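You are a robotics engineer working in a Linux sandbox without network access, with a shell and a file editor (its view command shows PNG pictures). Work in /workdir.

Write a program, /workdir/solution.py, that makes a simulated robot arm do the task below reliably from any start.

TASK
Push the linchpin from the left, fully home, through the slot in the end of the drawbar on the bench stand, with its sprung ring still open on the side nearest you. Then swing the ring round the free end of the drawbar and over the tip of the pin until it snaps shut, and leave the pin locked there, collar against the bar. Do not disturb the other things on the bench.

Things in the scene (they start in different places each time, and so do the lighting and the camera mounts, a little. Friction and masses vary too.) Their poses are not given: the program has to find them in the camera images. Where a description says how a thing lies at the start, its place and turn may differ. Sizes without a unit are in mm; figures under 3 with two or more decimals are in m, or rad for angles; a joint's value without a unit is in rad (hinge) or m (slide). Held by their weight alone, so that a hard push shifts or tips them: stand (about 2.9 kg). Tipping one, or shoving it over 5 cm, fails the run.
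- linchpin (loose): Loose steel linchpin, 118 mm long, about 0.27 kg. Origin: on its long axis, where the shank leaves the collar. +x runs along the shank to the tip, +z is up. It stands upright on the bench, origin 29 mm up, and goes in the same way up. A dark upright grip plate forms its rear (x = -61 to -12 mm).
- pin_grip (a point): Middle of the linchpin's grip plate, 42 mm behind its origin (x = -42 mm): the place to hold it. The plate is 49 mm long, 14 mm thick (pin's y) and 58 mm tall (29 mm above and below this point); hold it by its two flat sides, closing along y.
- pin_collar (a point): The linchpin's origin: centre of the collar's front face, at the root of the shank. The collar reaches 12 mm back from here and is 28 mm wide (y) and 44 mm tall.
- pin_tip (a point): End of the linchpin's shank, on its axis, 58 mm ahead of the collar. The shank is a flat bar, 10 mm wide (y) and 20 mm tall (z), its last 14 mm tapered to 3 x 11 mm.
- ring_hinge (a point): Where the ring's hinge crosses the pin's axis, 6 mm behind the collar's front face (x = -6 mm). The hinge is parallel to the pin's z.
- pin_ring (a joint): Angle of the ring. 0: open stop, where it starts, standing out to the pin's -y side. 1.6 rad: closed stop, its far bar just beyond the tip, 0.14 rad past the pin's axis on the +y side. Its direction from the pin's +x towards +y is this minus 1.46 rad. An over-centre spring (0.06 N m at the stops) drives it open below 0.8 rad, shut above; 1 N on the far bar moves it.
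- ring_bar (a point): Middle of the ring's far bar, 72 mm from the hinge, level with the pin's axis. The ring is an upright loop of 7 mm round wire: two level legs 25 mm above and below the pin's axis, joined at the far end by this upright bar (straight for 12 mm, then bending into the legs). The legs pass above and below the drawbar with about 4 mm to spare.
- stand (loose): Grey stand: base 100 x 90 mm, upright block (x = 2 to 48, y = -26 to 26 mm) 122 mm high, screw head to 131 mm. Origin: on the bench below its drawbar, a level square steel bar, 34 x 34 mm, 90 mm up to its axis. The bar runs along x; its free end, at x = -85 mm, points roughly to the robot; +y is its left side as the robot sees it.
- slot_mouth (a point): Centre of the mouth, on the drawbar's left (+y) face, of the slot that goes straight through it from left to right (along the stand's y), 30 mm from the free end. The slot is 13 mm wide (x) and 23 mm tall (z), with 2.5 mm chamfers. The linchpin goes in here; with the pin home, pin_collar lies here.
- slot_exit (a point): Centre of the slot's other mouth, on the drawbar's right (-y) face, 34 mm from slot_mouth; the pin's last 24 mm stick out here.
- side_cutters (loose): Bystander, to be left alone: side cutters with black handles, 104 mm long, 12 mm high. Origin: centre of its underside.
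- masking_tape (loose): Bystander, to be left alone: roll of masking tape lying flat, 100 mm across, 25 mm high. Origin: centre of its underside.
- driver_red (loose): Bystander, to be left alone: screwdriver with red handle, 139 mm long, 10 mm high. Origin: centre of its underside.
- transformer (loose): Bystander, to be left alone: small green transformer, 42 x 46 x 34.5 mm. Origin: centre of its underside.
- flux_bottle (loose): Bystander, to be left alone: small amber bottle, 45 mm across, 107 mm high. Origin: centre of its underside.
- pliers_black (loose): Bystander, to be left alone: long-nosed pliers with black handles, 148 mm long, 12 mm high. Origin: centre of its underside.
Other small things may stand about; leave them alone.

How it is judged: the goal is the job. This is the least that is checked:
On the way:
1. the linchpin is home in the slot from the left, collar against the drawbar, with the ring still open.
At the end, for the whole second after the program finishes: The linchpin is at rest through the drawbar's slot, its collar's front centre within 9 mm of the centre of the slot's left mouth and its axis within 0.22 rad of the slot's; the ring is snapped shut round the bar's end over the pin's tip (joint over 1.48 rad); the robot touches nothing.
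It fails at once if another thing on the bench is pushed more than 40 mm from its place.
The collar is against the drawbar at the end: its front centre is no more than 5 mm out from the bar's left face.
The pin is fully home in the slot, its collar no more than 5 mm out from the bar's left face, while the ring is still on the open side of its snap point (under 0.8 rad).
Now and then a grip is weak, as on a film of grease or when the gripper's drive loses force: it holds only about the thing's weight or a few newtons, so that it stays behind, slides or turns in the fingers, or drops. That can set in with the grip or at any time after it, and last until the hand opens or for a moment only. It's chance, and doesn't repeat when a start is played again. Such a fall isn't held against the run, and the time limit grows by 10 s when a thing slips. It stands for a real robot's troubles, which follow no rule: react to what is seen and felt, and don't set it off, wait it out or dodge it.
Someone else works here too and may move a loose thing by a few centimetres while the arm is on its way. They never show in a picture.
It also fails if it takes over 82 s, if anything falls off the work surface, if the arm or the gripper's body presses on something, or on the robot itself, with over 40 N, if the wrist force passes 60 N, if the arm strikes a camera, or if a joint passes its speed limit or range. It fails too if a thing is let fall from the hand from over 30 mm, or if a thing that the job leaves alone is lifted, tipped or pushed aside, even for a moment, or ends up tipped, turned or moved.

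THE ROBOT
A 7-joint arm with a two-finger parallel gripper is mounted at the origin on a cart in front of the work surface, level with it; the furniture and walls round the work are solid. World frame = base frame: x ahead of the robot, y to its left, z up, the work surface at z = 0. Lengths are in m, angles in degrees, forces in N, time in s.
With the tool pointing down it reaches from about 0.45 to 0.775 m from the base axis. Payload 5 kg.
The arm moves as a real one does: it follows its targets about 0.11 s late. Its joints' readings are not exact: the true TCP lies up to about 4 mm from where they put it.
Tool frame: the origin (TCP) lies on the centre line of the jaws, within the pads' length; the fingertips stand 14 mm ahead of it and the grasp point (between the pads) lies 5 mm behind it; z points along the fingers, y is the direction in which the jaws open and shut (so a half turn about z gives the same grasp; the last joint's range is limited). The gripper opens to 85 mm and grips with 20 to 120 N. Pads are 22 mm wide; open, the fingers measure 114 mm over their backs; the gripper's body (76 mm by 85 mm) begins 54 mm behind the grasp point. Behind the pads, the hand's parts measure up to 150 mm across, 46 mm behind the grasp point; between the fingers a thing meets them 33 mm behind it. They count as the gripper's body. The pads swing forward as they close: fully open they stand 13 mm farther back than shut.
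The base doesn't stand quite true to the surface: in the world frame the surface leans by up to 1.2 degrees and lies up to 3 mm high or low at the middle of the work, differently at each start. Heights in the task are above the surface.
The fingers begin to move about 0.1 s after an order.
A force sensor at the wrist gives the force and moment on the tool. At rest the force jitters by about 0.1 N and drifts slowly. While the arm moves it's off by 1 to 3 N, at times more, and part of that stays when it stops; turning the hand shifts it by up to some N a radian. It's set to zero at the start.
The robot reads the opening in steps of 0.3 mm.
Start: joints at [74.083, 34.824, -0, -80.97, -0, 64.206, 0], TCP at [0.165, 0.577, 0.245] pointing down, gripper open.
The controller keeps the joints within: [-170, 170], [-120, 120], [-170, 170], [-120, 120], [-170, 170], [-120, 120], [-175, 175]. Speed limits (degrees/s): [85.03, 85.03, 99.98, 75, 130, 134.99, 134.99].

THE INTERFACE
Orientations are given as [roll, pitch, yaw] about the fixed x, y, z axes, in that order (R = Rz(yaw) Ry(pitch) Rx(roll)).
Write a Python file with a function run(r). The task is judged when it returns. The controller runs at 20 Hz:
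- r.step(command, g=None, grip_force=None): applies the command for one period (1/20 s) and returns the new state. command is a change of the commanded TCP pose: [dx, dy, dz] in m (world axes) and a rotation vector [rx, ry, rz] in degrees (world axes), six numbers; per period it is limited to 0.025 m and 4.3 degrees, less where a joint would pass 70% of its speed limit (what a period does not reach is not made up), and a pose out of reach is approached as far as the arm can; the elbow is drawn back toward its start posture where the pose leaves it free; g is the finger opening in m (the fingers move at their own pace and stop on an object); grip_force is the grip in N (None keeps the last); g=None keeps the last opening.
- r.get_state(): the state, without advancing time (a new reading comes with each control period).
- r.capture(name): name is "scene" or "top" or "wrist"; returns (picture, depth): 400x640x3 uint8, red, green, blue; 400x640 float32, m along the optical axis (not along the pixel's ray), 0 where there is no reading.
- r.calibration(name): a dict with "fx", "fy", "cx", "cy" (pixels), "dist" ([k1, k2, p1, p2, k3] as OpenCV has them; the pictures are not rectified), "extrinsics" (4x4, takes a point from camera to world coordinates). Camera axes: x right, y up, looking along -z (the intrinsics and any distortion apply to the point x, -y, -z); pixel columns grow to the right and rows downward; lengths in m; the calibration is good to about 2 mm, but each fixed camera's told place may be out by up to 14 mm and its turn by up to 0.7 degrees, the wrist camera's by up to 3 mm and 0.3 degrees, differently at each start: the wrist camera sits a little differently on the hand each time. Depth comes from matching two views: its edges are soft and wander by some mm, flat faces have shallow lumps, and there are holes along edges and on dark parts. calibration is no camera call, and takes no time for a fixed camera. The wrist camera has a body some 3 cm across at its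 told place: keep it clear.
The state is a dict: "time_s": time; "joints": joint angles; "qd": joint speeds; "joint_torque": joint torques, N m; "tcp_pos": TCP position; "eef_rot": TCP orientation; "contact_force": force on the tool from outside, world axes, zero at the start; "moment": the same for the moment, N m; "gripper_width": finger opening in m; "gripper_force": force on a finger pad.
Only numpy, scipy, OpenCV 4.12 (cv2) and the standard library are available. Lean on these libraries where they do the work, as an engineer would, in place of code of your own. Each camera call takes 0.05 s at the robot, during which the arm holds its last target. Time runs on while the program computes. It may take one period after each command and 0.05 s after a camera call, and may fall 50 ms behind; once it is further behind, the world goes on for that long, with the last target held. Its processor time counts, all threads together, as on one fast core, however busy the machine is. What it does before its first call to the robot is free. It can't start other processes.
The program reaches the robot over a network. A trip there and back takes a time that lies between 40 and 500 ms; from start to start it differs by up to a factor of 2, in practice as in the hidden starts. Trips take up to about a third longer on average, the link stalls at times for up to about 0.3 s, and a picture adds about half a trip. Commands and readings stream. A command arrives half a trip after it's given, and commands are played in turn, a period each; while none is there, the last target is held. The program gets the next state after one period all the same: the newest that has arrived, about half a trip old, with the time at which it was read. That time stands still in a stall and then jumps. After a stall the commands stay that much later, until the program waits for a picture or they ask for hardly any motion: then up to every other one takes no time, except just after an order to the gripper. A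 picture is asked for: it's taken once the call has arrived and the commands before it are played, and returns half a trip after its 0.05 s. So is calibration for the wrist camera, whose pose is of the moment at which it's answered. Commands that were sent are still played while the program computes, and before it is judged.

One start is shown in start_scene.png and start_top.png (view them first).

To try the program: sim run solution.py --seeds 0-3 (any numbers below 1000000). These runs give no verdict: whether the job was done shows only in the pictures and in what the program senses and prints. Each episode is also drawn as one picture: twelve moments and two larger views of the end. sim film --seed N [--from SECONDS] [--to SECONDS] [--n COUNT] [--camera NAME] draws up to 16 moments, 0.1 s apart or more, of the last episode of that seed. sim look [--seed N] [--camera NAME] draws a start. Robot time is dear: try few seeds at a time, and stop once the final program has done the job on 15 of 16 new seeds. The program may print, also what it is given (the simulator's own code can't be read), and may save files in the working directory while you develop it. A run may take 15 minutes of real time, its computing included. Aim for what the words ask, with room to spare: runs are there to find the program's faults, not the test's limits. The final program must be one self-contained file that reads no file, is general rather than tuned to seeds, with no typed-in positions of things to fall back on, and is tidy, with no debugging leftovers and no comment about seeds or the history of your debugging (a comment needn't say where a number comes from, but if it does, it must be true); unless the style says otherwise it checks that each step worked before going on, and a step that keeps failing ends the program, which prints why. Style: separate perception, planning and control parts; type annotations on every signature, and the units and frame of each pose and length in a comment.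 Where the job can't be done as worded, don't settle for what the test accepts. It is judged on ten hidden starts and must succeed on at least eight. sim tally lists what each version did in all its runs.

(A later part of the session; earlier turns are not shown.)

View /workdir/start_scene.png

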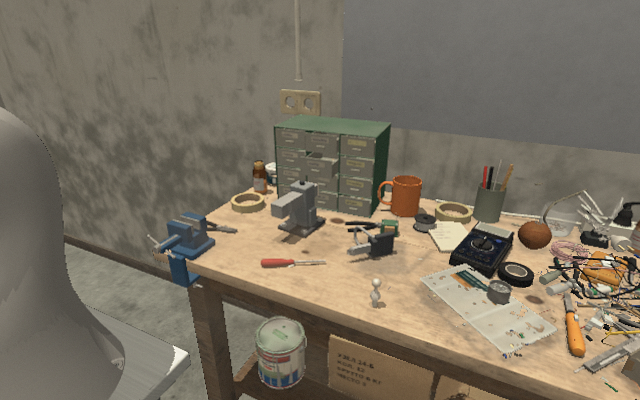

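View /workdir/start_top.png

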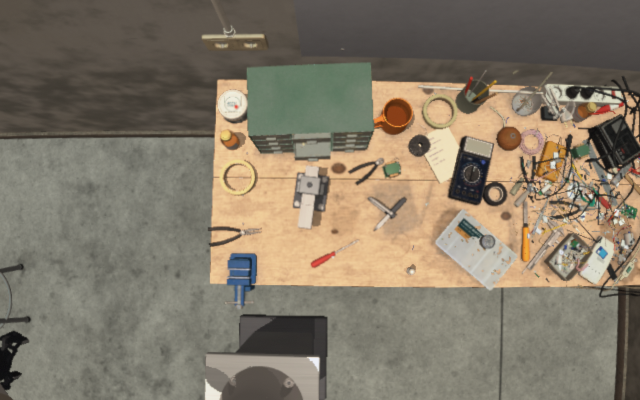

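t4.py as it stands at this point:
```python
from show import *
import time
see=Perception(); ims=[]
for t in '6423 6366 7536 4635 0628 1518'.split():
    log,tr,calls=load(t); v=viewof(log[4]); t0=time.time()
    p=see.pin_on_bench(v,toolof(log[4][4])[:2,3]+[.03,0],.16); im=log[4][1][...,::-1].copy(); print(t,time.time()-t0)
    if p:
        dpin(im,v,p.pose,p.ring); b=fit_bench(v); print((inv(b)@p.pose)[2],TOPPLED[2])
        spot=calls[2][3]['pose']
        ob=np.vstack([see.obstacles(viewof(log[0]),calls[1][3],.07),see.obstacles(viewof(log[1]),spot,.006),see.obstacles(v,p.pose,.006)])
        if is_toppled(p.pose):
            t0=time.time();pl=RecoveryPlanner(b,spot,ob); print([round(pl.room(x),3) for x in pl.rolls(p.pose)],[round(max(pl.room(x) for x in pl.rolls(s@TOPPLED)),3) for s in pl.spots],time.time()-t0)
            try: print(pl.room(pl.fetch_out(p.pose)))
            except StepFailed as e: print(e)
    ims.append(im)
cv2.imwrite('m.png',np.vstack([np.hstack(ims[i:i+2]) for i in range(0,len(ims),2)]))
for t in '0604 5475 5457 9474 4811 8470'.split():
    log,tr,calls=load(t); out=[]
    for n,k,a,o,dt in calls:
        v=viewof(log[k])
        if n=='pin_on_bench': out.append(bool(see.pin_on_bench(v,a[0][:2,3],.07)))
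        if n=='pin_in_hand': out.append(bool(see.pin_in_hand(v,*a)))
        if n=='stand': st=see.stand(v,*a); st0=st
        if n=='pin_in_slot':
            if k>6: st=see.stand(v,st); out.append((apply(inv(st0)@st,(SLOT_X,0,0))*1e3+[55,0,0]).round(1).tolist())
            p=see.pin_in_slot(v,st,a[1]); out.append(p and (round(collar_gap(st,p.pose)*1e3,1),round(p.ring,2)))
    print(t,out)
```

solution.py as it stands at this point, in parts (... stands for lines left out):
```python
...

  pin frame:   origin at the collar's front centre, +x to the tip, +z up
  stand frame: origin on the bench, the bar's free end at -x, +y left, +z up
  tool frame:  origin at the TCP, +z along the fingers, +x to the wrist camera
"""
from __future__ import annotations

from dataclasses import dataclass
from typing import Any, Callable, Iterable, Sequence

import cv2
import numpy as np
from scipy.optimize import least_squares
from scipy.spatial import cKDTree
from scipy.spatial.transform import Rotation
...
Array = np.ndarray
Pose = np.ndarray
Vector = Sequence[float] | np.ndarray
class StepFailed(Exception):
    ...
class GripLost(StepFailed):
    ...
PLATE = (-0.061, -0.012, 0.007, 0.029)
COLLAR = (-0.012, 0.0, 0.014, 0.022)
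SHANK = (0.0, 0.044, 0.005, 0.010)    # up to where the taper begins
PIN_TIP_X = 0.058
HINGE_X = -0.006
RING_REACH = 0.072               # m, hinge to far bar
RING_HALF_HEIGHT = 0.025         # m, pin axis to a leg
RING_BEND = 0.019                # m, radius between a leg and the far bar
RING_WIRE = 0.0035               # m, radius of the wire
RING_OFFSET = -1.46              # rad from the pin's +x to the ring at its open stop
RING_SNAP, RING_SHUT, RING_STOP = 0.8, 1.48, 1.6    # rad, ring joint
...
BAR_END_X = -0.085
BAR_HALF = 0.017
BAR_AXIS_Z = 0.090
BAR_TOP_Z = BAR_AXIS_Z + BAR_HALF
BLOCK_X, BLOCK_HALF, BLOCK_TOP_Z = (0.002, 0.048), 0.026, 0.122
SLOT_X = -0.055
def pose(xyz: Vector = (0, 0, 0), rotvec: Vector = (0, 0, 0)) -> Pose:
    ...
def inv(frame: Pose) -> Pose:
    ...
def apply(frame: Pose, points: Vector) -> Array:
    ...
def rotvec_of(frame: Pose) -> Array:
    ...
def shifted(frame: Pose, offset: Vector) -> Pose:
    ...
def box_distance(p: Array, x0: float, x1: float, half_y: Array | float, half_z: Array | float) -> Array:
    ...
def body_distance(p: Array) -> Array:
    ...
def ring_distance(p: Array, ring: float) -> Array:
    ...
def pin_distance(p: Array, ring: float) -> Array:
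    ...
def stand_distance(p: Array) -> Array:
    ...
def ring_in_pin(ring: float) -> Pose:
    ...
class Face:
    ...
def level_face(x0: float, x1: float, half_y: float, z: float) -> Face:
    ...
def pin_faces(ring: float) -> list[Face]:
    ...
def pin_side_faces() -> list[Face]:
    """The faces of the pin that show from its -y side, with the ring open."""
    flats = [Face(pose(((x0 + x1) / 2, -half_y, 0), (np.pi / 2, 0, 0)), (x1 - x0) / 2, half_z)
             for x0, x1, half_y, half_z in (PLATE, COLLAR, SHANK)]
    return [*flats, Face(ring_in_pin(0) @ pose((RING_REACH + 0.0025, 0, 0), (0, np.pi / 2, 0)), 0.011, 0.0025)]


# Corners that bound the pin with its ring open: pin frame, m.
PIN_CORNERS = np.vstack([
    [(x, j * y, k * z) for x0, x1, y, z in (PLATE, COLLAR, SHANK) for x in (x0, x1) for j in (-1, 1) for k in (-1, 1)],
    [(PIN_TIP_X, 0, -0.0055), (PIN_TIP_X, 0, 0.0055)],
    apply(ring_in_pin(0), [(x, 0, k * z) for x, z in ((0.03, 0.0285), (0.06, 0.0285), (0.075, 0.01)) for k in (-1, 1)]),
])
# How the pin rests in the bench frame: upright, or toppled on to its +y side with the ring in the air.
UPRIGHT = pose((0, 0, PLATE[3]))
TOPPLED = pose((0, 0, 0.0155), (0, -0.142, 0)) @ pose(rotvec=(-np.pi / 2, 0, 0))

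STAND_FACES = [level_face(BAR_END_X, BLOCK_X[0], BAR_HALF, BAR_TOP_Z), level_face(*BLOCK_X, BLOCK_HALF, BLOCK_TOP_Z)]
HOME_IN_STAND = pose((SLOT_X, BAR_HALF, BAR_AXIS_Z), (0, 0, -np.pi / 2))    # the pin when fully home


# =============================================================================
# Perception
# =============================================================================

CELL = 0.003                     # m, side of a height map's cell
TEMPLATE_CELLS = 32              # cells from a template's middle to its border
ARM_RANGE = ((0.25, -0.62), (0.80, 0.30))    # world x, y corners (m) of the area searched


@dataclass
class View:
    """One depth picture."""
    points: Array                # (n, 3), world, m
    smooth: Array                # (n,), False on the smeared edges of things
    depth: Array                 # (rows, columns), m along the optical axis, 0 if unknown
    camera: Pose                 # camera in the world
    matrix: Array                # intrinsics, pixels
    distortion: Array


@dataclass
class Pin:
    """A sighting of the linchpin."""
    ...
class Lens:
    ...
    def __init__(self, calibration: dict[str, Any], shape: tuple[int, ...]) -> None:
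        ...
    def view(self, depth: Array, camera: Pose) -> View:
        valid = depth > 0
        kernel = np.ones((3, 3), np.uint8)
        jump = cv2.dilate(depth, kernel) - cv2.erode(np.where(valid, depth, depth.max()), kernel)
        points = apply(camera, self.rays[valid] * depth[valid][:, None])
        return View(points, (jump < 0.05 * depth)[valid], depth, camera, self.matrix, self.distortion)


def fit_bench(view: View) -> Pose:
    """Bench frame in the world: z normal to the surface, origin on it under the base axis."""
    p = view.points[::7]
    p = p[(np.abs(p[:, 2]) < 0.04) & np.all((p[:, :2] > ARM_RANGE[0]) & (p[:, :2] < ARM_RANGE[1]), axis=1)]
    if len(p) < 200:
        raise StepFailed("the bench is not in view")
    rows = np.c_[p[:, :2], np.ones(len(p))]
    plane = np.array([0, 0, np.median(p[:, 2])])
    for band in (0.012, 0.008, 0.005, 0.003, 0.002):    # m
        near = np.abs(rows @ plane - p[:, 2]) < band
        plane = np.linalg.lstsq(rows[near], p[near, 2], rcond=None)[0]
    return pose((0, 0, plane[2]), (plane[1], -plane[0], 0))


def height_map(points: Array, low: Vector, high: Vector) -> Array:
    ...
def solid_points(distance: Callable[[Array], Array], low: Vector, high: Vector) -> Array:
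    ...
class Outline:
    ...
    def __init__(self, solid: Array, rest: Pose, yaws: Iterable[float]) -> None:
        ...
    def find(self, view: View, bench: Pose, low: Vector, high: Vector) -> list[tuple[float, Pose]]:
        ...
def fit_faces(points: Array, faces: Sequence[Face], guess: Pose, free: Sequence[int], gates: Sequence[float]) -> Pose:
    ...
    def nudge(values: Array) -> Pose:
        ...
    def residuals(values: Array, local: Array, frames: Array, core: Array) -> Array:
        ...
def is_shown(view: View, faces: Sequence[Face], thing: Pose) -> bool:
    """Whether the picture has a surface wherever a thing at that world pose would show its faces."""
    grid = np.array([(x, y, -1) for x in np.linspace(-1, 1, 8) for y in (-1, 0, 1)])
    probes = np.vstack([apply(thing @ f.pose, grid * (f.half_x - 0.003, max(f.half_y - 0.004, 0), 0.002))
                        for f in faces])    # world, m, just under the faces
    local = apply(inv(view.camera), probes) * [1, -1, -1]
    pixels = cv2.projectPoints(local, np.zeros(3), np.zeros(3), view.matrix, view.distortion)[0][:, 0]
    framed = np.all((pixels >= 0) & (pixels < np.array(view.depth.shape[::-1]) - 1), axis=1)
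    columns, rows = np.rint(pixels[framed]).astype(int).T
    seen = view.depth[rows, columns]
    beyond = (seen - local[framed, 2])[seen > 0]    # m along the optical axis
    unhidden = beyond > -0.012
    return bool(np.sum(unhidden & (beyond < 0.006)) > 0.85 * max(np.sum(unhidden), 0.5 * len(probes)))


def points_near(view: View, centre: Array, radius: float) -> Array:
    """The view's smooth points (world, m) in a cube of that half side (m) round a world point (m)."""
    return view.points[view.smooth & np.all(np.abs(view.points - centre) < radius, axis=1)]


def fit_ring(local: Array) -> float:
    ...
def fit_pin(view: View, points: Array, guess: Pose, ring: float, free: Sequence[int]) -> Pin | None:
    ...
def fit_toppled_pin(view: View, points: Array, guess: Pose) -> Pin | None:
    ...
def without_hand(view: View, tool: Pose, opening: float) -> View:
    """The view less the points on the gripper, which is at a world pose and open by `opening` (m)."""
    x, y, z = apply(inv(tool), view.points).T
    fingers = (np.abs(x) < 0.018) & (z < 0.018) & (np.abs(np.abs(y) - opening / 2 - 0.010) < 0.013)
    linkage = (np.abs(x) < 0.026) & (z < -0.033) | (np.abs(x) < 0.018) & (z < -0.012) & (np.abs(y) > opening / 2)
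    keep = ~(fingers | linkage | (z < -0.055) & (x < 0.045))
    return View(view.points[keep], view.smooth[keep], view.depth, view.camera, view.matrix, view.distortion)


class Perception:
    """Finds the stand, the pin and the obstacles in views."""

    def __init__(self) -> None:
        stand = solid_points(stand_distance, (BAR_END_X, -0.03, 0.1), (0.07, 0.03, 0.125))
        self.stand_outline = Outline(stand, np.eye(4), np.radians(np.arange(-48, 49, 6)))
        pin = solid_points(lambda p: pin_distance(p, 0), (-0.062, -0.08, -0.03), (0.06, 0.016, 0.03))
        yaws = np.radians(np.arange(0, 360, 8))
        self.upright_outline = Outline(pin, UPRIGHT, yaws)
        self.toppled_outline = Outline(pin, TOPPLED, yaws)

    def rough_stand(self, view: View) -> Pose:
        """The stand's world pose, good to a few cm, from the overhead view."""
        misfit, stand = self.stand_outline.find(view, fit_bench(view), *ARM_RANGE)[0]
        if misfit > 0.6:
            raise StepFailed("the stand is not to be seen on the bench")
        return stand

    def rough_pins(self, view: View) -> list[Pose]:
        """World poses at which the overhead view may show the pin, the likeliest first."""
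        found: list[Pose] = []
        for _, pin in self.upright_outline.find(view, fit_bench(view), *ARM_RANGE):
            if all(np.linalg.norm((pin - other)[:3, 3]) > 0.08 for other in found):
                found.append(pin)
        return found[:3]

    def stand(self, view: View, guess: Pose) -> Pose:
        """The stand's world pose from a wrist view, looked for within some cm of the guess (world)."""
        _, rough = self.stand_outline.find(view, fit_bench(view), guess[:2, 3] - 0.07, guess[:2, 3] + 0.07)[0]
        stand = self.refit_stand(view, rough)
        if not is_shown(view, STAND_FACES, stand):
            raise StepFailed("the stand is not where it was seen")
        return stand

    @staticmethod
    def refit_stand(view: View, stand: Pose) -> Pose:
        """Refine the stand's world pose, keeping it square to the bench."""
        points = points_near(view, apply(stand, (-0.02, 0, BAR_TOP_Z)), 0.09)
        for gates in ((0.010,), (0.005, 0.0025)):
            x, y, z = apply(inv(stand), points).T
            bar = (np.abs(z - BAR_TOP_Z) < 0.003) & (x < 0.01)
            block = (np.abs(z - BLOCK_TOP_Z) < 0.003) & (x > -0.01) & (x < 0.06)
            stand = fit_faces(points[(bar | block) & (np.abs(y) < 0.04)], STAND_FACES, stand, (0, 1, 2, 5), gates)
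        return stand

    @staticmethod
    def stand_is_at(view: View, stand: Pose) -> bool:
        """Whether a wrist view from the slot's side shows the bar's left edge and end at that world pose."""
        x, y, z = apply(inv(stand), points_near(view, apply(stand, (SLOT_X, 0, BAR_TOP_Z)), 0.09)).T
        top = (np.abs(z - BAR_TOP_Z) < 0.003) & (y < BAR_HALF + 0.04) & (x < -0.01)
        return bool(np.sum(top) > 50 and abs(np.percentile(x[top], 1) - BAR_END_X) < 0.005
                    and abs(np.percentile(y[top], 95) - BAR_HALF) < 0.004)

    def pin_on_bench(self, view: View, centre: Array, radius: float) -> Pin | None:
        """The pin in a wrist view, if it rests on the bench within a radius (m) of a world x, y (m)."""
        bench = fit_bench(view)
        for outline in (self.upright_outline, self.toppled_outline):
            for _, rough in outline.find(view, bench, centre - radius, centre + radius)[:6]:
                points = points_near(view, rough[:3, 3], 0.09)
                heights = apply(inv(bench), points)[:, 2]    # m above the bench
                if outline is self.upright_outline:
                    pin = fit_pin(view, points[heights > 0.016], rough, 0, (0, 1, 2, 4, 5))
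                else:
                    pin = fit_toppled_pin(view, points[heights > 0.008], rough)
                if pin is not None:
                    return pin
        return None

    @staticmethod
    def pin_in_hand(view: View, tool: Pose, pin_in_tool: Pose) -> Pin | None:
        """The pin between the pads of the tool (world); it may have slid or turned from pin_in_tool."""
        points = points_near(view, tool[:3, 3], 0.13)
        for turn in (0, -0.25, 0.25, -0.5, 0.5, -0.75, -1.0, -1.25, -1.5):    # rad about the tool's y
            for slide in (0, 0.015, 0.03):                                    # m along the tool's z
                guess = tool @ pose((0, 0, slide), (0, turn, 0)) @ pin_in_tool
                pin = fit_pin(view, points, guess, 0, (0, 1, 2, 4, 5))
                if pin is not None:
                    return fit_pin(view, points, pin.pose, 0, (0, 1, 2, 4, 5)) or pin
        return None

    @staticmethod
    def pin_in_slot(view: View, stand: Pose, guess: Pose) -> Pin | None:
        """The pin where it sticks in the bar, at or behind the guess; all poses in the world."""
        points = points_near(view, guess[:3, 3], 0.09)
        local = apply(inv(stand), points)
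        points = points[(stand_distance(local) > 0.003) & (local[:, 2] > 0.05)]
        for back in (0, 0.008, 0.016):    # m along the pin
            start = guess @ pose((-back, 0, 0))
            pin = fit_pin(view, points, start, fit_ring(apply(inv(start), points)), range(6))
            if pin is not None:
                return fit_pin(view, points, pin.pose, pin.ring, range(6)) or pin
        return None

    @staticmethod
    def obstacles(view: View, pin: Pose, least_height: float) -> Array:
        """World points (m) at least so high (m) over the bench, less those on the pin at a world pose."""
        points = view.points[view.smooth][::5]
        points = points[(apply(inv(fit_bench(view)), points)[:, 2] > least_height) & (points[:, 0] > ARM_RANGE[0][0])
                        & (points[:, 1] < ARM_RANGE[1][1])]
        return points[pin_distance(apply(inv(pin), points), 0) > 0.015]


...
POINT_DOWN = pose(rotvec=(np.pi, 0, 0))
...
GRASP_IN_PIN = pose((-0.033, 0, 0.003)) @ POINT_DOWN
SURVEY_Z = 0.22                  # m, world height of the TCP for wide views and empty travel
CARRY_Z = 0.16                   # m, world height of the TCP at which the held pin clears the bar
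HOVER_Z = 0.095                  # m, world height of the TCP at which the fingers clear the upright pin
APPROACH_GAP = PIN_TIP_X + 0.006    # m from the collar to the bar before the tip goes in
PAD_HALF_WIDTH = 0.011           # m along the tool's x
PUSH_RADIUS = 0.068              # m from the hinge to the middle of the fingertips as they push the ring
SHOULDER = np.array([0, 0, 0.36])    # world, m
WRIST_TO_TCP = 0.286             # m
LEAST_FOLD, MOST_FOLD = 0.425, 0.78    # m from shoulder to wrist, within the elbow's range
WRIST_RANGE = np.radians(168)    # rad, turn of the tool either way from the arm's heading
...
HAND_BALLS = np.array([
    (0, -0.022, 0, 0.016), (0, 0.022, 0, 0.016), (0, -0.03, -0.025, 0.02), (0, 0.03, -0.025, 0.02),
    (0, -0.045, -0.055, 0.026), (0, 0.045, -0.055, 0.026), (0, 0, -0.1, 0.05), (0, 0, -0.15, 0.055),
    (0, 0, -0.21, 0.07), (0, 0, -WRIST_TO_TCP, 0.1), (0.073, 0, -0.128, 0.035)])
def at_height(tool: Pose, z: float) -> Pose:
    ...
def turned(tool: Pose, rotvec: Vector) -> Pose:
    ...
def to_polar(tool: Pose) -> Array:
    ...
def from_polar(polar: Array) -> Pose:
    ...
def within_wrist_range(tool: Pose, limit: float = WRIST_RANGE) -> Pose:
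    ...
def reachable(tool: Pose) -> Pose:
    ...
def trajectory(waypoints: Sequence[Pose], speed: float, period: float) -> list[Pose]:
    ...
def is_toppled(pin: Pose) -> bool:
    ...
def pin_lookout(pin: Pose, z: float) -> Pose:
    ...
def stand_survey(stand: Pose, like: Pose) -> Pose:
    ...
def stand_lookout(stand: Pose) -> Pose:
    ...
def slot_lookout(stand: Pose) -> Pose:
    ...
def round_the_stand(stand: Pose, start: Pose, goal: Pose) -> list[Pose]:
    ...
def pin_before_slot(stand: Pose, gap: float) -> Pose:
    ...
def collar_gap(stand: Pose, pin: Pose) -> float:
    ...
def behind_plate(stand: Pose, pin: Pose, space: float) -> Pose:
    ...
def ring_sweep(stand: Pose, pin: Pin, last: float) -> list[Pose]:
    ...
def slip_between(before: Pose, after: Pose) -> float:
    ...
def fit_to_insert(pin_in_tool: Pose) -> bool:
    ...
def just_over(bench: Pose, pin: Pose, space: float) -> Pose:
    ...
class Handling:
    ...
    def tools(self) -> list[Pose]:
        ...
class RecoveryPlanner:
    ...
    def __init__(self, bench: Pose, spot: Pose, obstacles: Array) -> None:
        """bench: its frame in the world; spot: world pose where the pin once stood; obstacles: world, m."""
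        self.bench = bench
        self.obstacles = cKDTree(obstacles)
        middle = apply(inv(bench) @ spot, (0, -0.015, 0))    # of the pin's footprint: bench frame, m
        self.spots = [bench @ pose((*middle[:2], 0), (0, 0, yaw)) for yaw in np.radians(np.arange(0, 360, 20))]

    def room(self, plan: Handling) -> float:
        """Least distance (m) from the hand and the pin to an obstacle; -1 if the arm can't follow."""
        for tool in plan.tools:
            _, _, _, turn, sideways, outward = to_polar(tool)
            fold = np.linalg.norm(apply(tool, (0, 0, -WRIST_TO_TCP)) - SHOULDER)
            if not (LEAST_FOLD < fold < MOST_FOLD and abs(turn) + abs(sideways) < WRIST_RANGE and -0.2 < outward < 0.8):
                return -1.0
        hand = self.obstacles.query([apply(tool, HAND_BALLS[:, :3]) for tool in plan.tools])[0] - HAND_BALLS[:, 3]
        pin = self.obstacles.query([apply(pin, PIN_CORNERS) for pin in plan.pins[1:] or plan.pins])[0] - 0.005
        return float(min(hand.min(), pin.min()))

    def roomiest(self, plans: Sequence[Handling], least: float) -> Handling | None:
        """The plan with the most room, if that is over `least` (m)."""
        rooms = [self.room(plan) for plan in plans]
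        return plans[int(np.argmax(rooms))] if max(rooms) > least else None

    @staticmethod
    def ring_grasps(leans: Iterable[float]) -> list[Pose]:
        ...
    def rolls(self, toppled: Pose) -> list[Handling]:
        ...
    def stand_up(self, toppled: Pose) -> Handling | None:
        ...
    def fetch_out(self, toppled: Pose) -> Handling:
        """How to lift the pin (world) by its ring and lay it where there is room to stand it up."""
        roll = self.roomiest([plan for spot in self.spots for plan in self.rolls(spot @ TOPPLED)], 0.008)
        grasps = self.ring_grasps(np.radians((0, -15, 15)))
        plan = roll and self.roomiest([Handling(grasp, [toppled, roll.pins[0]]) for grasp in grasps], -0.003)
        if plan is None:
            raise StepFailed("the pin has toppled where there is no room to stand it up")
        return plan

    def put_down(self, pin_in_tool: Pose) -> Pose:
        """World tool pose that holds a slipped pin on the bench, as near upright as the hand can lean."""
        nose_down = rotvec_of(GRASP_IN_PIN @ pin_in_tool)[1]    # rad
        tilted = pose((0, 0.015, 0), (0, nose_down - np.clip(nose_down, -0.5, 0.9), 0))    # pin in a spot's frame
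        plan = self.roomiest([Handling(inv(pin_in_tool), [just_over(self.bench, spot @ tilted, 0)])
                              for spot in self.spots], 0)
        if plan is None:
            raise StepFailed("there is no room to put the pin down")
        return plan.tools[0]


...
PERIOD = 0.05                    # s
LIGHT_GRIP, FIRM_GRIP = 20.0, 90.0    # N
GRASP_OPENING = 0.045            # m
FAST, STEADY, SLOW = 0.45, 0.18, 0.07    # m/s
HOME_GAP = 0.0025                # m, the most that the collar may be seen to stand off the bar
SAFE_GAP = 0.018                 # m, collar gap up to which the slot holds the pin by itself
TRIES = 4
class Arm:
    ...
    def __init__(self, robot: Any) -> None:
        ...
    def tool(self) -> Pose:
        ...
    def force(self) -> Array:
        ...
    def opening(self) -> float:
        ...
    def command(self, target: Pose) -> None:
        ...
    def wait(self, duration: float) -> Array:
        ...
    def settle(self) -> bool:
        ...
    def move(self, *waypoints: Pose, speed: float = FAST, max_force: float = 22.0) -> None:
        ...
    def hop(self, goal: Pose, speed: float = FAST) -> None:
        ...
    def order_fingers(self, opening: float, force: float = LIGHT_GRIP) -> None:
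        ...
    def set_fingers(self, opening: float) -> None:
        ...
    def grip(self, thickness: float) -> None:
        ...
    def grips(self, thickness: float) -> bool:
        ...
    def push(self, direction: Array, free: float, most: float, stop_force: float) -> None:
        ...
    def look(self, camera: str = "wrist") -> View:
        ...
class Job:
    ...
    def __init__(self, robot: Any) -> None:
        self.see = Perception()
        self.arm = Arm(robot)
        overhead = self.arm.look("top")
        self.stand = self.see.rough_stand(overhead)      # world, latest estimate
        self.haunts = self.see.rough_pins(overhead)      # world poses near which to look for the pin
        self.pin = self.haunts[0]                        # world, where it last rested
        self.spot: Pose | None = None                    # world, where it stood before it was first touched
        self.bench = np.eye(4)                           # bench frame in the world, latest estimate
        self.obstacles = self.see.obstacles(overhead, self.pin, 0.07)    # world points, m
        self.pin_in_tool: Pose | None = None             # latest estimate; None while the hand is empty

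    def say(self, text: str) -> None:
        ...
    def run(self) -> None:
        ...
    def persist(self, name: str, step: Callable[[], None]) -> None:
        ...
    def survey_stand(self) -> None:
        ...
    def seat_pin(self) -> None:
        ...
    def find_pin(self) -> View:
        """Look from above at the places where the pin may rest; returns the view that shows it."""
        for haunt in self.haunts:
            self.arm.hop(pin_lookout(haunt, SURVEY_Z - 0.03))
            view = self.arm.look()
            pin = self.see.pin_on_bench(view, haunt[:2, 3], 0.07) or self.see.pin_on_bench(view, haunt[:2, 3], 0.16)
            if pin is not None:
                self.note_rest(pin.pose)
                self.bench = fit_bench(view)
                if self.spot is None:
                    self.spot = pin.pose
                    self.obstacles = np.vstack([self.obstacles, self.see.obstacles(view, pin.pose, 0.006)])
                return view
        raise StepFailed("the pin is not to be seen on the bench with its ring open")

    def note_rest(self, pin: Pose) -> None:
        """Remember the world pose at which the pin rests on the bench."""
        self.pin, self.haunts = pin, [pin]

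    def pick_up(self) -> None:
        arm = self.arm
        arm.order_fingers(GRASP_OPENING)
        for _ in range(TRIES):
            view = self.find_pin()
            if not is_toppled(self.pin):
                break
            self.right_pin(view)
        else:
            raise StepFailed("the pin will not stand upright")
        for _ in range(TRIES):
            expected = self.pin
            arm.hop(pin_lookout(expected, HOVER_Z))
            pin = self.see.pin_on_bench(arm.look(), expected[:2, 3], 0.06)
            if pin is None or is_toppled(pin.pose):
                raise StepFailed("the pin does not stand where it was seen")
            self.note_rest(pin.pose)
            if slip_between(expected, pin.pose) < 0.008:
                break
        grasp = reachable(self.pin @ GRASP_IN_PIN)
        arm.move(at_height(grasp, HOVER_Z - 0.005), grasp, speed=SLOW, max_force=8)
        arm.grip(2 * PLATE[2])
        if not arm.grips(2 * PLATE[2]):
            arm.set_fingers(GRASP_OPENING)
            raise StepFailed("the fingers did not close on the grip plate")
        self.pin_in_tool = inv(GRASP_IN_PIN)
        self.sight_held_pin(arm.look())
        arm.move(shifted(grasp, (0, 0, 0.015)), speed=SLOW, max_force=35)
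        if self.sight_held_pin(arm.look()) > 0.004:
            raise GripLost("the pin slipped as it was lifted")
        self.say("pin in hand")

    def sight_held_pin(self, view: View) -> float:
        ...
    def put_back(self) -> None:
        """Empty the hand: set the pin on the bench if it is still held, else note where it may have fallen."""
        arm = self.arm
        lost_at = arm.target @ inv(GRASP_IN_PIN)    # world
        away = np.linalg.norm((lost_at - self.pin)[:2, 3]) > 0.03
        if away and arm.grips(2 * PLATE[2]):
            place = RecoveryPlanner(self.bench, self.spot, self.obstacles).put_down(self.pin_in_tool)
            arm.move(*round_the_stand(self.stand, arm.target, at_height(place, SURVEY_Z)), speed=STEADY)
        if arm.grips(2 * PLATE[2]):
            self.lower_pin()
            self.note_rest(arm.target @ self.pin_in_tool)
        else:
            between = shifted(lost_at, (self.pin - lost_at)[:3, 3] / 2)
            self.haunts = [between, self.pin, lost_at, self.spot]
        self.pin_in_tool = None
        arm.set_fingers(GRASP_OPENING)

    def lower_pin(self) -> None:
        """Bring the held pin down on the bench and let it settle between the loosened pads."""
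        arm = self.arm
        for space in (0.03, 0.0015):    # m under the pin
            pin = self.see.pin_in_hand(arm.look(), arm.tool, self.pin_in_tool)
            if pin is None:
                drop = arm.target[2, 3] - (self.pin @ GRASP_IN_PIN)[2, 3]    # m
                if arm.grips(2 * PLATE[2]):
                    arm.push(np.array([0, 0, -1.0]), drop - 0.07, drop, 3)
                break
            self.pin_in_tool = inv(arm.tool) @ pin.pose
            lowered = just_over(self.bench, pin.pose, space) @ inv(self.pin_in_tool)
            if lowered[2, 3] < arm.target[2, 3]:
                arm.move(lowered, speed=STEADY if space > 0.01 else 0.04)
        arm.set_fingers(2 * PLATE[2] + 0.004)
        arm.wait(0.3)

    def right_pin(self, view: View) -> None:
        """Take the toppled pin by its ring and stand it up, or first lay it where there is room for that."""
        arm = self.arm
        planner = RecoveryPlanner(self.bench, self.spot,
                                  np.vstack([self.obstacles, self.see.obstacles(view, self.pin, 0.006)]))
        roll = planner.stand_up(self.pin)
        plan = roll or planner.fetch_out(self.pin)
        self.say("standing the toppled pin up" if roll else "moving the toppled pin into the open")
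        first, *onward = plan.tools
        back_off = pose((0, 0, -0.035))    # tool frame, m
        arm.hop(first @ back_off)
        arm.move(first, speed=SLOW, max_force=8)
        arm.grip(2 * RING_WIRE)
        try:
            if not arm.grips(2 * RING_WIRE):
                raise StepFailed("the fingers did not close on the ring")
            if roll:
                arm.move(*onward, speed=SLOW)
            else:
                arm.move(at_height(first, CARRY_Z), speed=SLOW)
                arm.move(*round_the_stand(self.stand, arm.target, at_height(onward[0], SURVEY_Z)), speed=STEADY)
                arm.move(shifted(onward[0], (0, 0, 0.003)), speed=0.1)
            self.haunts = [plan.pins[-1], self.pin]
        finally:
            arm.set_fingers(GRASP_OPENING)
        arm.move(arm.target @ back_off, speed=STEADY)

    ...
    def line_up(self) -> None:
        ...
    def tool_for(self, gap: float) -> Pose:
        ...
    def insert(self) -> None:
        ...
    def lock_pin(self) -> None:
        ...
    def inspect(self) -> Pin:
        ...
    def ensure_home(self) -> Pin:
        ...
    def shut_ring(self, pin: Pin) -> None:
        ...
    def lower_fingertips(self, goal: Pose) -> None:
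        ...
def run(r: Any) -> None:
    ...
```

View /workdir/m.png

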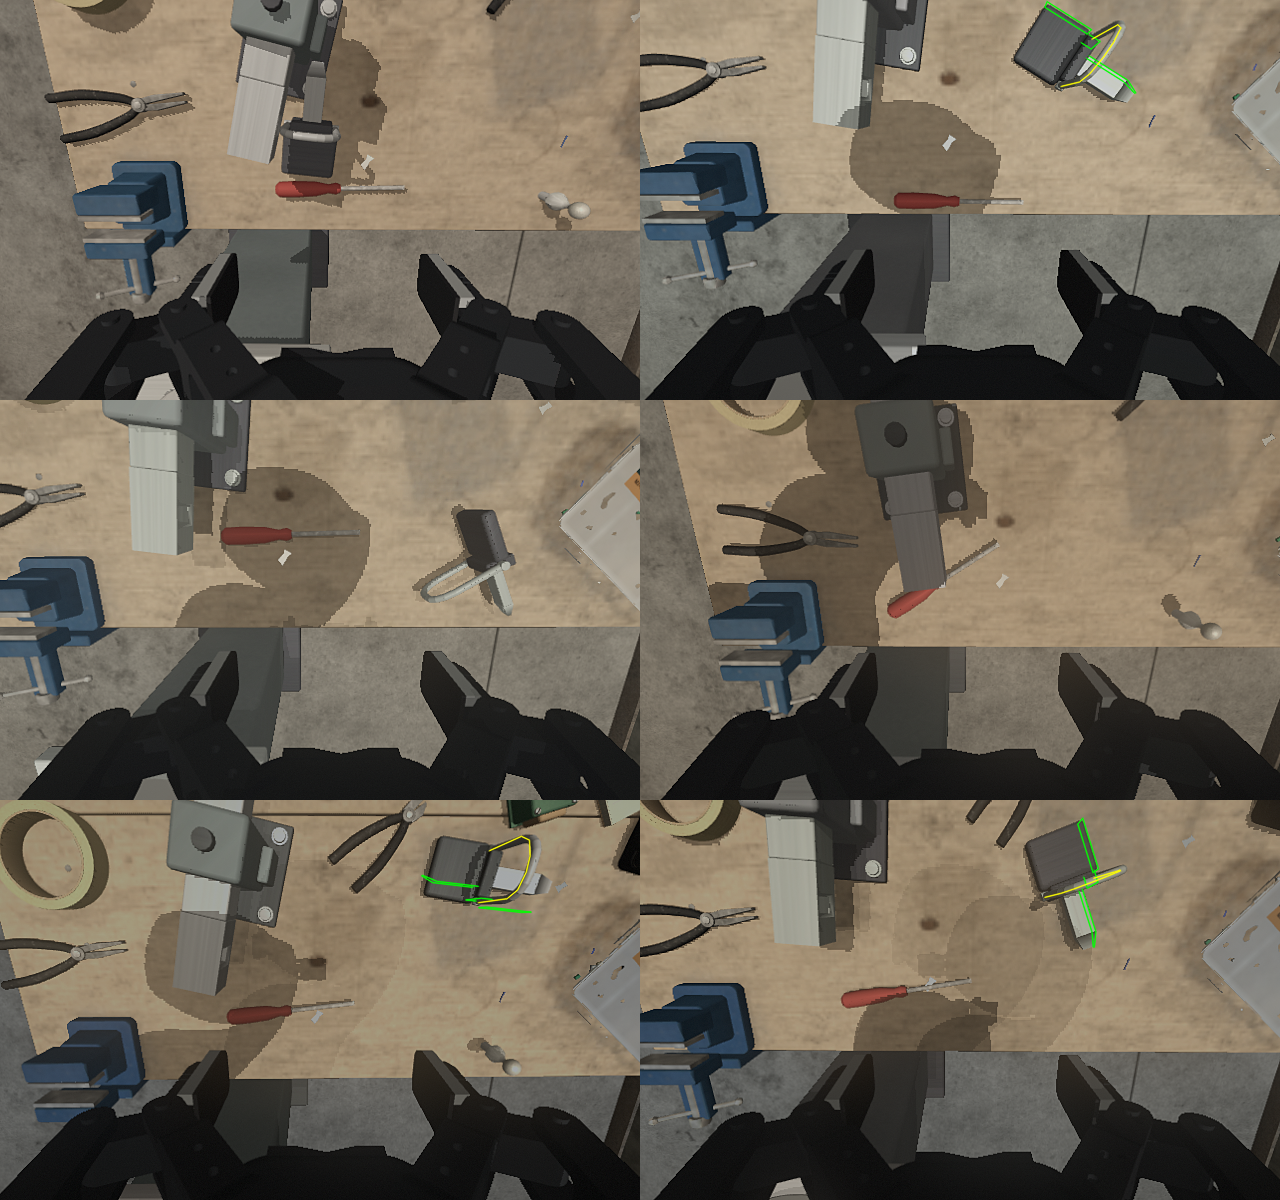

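```bash
cd /workdir; cat > ed.py <<'E'
s=open('solution.py').read()
def between(a,b,new):
    global s
    i=s.index(a); j=s.index(b,i) if b else len(s); s=s[:i]+new+s[j:]
def rep(a,b):
    global s
    assert a in s,a
    s=s.replace(a,b)
def save(): open('solution.py','w').write(s)
E
python3 - <<'E'
from ed import *
between("    framed = np.all(","def points_near",'''    pixels = np.clip(pixels, -1, max(view.depth.shape)).astype(np.float32)
    seen = cv2.remap(view.depth, pixels.reshape(len(faces), -1, 2), None, cv2.INTER_NEAREST)    # 0 off the picture
    beyond = seen - local[:, 2].reshape(seen.shape)    # m along the optical axis
    missing, present = beyond > 0.006, (beyond > -0.012) & (beyond <= 0.006)
    return bool(missing.mean(axis=1).max() < 0.3 and missing.mean() < 0.12 and present.mean() > 0.55)


''')
rep('''class Perception:''','''def without_stand(view: View, stand: Pose) -> View:
    """The view less the points on the bar and its block, for a stand at a world pose."""
    return view.only(stand_distance(apply(inv(stand), view.points)) > 0.008)


class Perception:''')
between("    keep = ~(fingers","\n\n\n","    return view.only(~(fingers | linkage | (z < -0.055) & (x < 0.045)))")
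rep('''    distortion: Array

''','''    distortion: Array

    def only(self, keep: Array) -> View:
        return replace(self, points=self.points[keep], smooth=self.smooth[keep])

''')
rep("import dataclass","import dataclass, replace")
between("        for outline in (self.upright_outline","    @staticmethod\n    def pin_in_hand",'''        matches = [(misfit, rough, outline) for outline in (self.upright_outline, self.toppled_outline)
                   for misfit, rough in outline.find(view, bench, centre - radius, centre + radius)[:8]]
        for _, rough, outline in sorted(matches, key=lambda match: match[0]):
            points = points_near(view, rough[:3, 3], 0.09)
            heights = apply(inv(bench), points)[:, 2]    # m above the bench
            if outline is self.upright_outline:
                pin = fit_pin(view, points[heights > 0.03], rough, 0, (0, 1, 2, 4, 5))
            else:
                pin = fit_toppled_pin(view, points[heights > 0.008], rough)
            if pin is not None:
                return pin
        return None

    @staticmethod
    def newcomer(before: Sequence[View], after: Sequence[View]) -> Array | None:
        """World point (m) amid the largest low thing that has appeared in the fixed cameras' views."""
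        fresh = []
        for old, new in zip(before, after):
            points = Perception.obstacles(new, 0.012)
            points = points[(points[:, 2] > 0) & (points[:, 2] < 0.11)]
            known = cKDTree(old.points[np.abs(old.points[:, 2]) < 0.14], balanced_tree=False)
            fresh.append(points[np.isinf(known.query(points, distance_upper_bound=0.009)[0])])
        points = np.vstack(fresh)
        crowd = max(cKDTree(points[:, :2]).query_ball_point(points[:, :2], 0.05), key=len, default=[])
        return points[crowd].mean(axis=0) if len(crowd) > 20 else None

''')
between("    def obstacles(view","\n\n\n",'''    def obstacles(view: View, least_height: float, pin: Pose | None = None) -> Array:
        """World points (m) at least so high (m) over the bench, less those on a pin at a world pose."""
        points = view.points[view.smooth][::5]
        points = points[(apply(inv(fit_bench(view)), points)[:, 2] > least_height) & in_arm_range(points)]
        return points if pin is None else points[pin_distance(apply(inv(pin), points), 0) > 0.015]

    @staticmethod
    def void(view: View) -> Array:
        """World points (m) in the bench's plane that lie beyond its edges."""
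        bench = fit_bench(view)
        eye, points = apply(inv(bench), view.camera[:3, 3]), apply(inv(bench), view.points[::23])
        rays = points[points[:, 2] < -0.05] - eye
        points = apply(bench, eye - rays * eye[2] / rays[:, 2:])
        return points[in_arm_range(points)]''')
rep('''def fit_bench(''','''def in_arm_range(points: Array) -> Array:
    """Which world points (m) lie over the area searched."""
    return np.all((points[:, :2] > ARM_RANGE[0]) & (points[:, :2] < ARM_RANGE[1]), axis=1)


def fit_bench(''')
rep("np.all((p[:, :2] > ARM_RANGE[0]) & (p[:, :2] < ARM_RANGE[1]), axis=1)]","in_arm_range(p)]")
between("        middle = apply(inv(bench) @ spot","    def room",'''        middle = apply(inv(bench) @ spot, (0, -0.015, 0))[:2]    # of the pin's footprint: bench frame, m
        steps = (0, -0.04, 0.04, -0.08, 0.08)                    # m
        self.places = [middle + (dx, dy) for dx in steps for dy in steps]

    def spots(self, turns: Vector) -> list[Pose]:
        """World poses on the bench to try the pin at, turned (rad) from pointing away from the base."""
        return [self.bench @ pose((x, y, 0), (0, 0, np.arctan2(y, x) + turn)) for turn in turns for x, y in self.places]

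''')
rep('"""Least distance (m) from the hand and the pin to an obstacle; -1','"""Least distance (m, up to 3 cm) from the hand and the pin to an obstacle; -1')
between("        hand = self.obstacles.query","    def roomiest",'''        hand, _ = self.obstacles.query([apply(tool, HAND_BALLS[:, :3]) for tool in plan.tools], distance_upper_bound=0.13)
        pin, _ = self.obstacles.query([apply(pin, PIN_CORNERS) for pin in plan.pins[1:] or plan.pins],
                                      distance_upper_bound=0.04)
        return float(min((hand - HAND_BALLS[:, 3]).min(), pin.min() - 0.005, 0.03))

''')
rep("for spot in self.spots for plan","for spot in self.spots((0, np.pi)) for plan")
rep("for spot in self.spots], 0)","for spot in self.spots(np.radians((-90, -135, 90, 135, -45, 0)))], 0)")
rep('''        overhead = self.arm.look("top")
''','''        self.first_views = [self.arm.look(camera) for camera in FIXED_CAMERAS]
        overhead = self.first_views[0]
''')
rep("TRIES = 4\n",'TRIES = 4\nFIXED_CAMERAS = ("top", "scene")\n')
rep("self.obstacles = self.see.obstacles(overhead, self.pin, 0.07)    # world points, m","self.obstacles = np.vstack([self.see.obstacles(overhead, 0.07), self.see.void(overhead)])    # world, m")
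rep("self.see.obstacles(view, pin.pose, 0.006)","self.see.obstacles(view, 0.006, pin.pose)")
rep("self.see.obstacles(view, self.pin, 0.006)","self.see.obstacles(view, 0.006, self.pin)")
rep("            pin = self.see.pin_on_bench(view, haunt[:2, 3], 0.07) or self.see.pin_on_bench(view, haunt[:2, 3], 0.16)\n","            pin = self.see.pin_on_bench(without_stand(view, self.stand), haunt[:2, 3], 0.08)\n")
rep("self.see.pin_on_bench(arm.look(), expected","self.see.pin_on_bench(without_stand(arm.look(), self.stand), expected")
between("        lost_at = arm.target","    def lower_pin",'''        away = np.linalg.norm((arm.target - self.pin @ GRASP_IN_PIN)[:2, 3]) > 0.03
        if away and arm.grips(2 * PLATE[2]):
            place = RecoveryPlanner(self.bench, self.spot, self.obstacles).put_down(self.pin_in_tool)
            arm.move(*round_the_stand(self.stand, arm.target, at_height(place, SURVEY_Z)), speed=STEADY)
        if arm.grips(2 * PLATE[2]):
            self.lower_pin()
            self.note_rest(arm.target @ self.pin_in_tool)
        else:
            self.mislaid = True
        self.pin_in_tool = None
        arm.set_fingers(GRASP_OPENING)

''')
rep("else note where it may have fallen","else note that it has fallen")
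rep('''        for haunt in self.haunts:
''','''        if self.mislaid:
            self.arm.hop(at_height(self.arm.target, SURVEY_Z))
            point = self.see.newcomer(self.first_views, [self.arm.look(camera) for camera in FIXED_CAMERAS])
            if point is not None:
                self.haunts = [pose(point, (0, 0, -np.pi / 2)), self.pin]
        for haunt in self.haunts:
''')
rep('''        raise StepFailed("the pin is not to be seen on the bench with''','''        self.mislaid = True
        raise StepFailed("the pin is not to be seen on the bench with''')
rep("self.pin, self.haunts = pin, [pin]","self.pin, self.haunts, self.mislaid = pin, [pin], False")
rep('''        self.spot: Pose''','''        self.mislaid = False                             # whether it may have gone somewhere else since
        self.spot: Pose''')
save()
E
python3 - <<'E'
s=open('/workdir/t4.py').read()
s=s.replace("see.pin_on_bench(v,toolof(log[4][4])[:2,3]+[.03,0],.16)","see.pin_on_bench(without_stand(v,see.refit_stand(v,see.stand_outline.find(v,fit_bench(v),calls[0][3][:2,3]-.05,calls[0][3][:2,3]+.05)[0][1])),toolof(log[4][4])[:2,3]+[.03,0],.16)")
s=s.replace("calls[1][3],.07)",".07),see.void(viewof(log[0]))").replace("spot,.006",".006,spot").replace("p.pose,.006",".006,p.pose").replace("pl.spots]","pl.spots((0,np.pi))]")
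open('/workdir/t4.py','w').write(s)
E
python3 t4.py
```

View /workdir/m.png

```text
6423 0.4307117462158203
[ 0.164  -0.9865 -0.001   0.0168] [ 0.1415 -0.9899  0.      0.0155]
[-0.011, -0.011, -1.0, -1.0] [-0.0, -0.003, -0.008, -0.011, -0.004, 0.0, -0.003, 0.001, -0.005, -0.003, 0.006, 0.002, -0.003, -0.0, -0.003, -0.004, -0.002, -0.003, 0.003, -0.004, 0.007, 0.007, 0.01, 0.002, -0.005, -0.025, 0.004, -0.032, 0.014, -0.036, -0.008, 0.007, -0.02, -0.001, -0.044, -0.025, -0.009, -0.042, -0.015, -0.043, 0.004, -0.001, -0.017, -0.004, -0.036, -0.027, -0.038, -0.042, -0.041, -0.025] 0.5537500381469727
0.009269582263158854
6366 0.36601853370666504
[ 0.1445 -0.9895 -0.0021  0.0153] [ 0.1415 -0.9899  0.      0.0155]
[-1.0, -1.0, -1.0, -1.0] [0.007, 0.014, -0.002, -0.0, -0.003, 0.004, 0.005, 0.004, 0.009, -0.003, 0.011, 0.013, 0.023, -0.005, 0.007, 0.004, 0.006, 0.003, 0.004, -1.0, 0.01, -0.006, 0.013, -0.016, 0.022, 0.023, 0.025, 0.012, 0.0, -0.01, 0.018, 0.016, 0.008, 0.011, -0.006, 0.007, -0.004, 0.005, -0.005, -0.013, 0.004, 0.004, 0.004, 0.007, 0.003, -0.001, 0.003, -0.001, -0.004, -0.029] 0.4694325923919678
0.027676649289926535
7536 0.7294673919677734
4635 0.6055777072906494
0628 0.7980172634124756
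1518 0.3291454315185547
[ 0.143  -0.9897 -0.0008  0.0154] [ 0.1415 -0.9899  0.      0.0155]
[-1.0, -1.0, -1.0, -1.0] [-0.002, -0.015, 0.017, -0.015, 0.008, 0.022, -0.004, 0.026, -0.008, 0.022, -0.004, -0.016, 0.004, -0.016, -0.0, 0.005, -0.0, 0.003, -0.004, 0.002, -0.0, -0.042, 0.002, -1.0, 0.002, 0.005, -0.004, 0.01, -0.005, -0.008, 0.01, -0.004, 0.017, -0.004, 0.009, -0.025, -0.024, -0.017, -0.028, -0.013, 0.021, 0.013, 0.017, -0.004, 0.015, -0.052, -0.056, -0.045, -0.06, -0.035] 0.6656885147094727
0.026562415023536966
0604 [True, True, True, True, True, (-0.7, 0.0), [0.4, -0.3, 0.2], (0.0, 0.0), [0.5, -1.1, 0.3], (-0.6, 1.6)]
5475 [True, True, True, True, True, (-1.3, 0.0), [0.5, -1.8, 0.0], (1.0, 0.0), [0.6, -1.8, 0.1], (-1.1, 1.6)]
5457 [True, True, True, True, True, (-1.6, 0.0), [0.1, -1.1, 0.2], (0.6, 0.0), [0.3, -1.1, 0.3], (-0.4, 1.6)]
9474 [True, True, True, True, True, (-1.4, 0.0), [0.4, -0.5, 0.2], (-0.5, 0.0), [0.3, -1.6, 0.2], (-0.8, 1.6)]
4811 [True, True, True, True, True, (-1.1, 0.0), [-0.0, -1.7, 0.0], (1.1, 0.0), [0.2, -1.4, 0.1], (-0.2, 1.6)]
8470 [True, True, True, True, True, (-1.2, 0.0), [0.4, -0.6, -0.1], (0.0, 0.0), [0.6, -0.9, -0.0], (-1.8, 1.6)]
```

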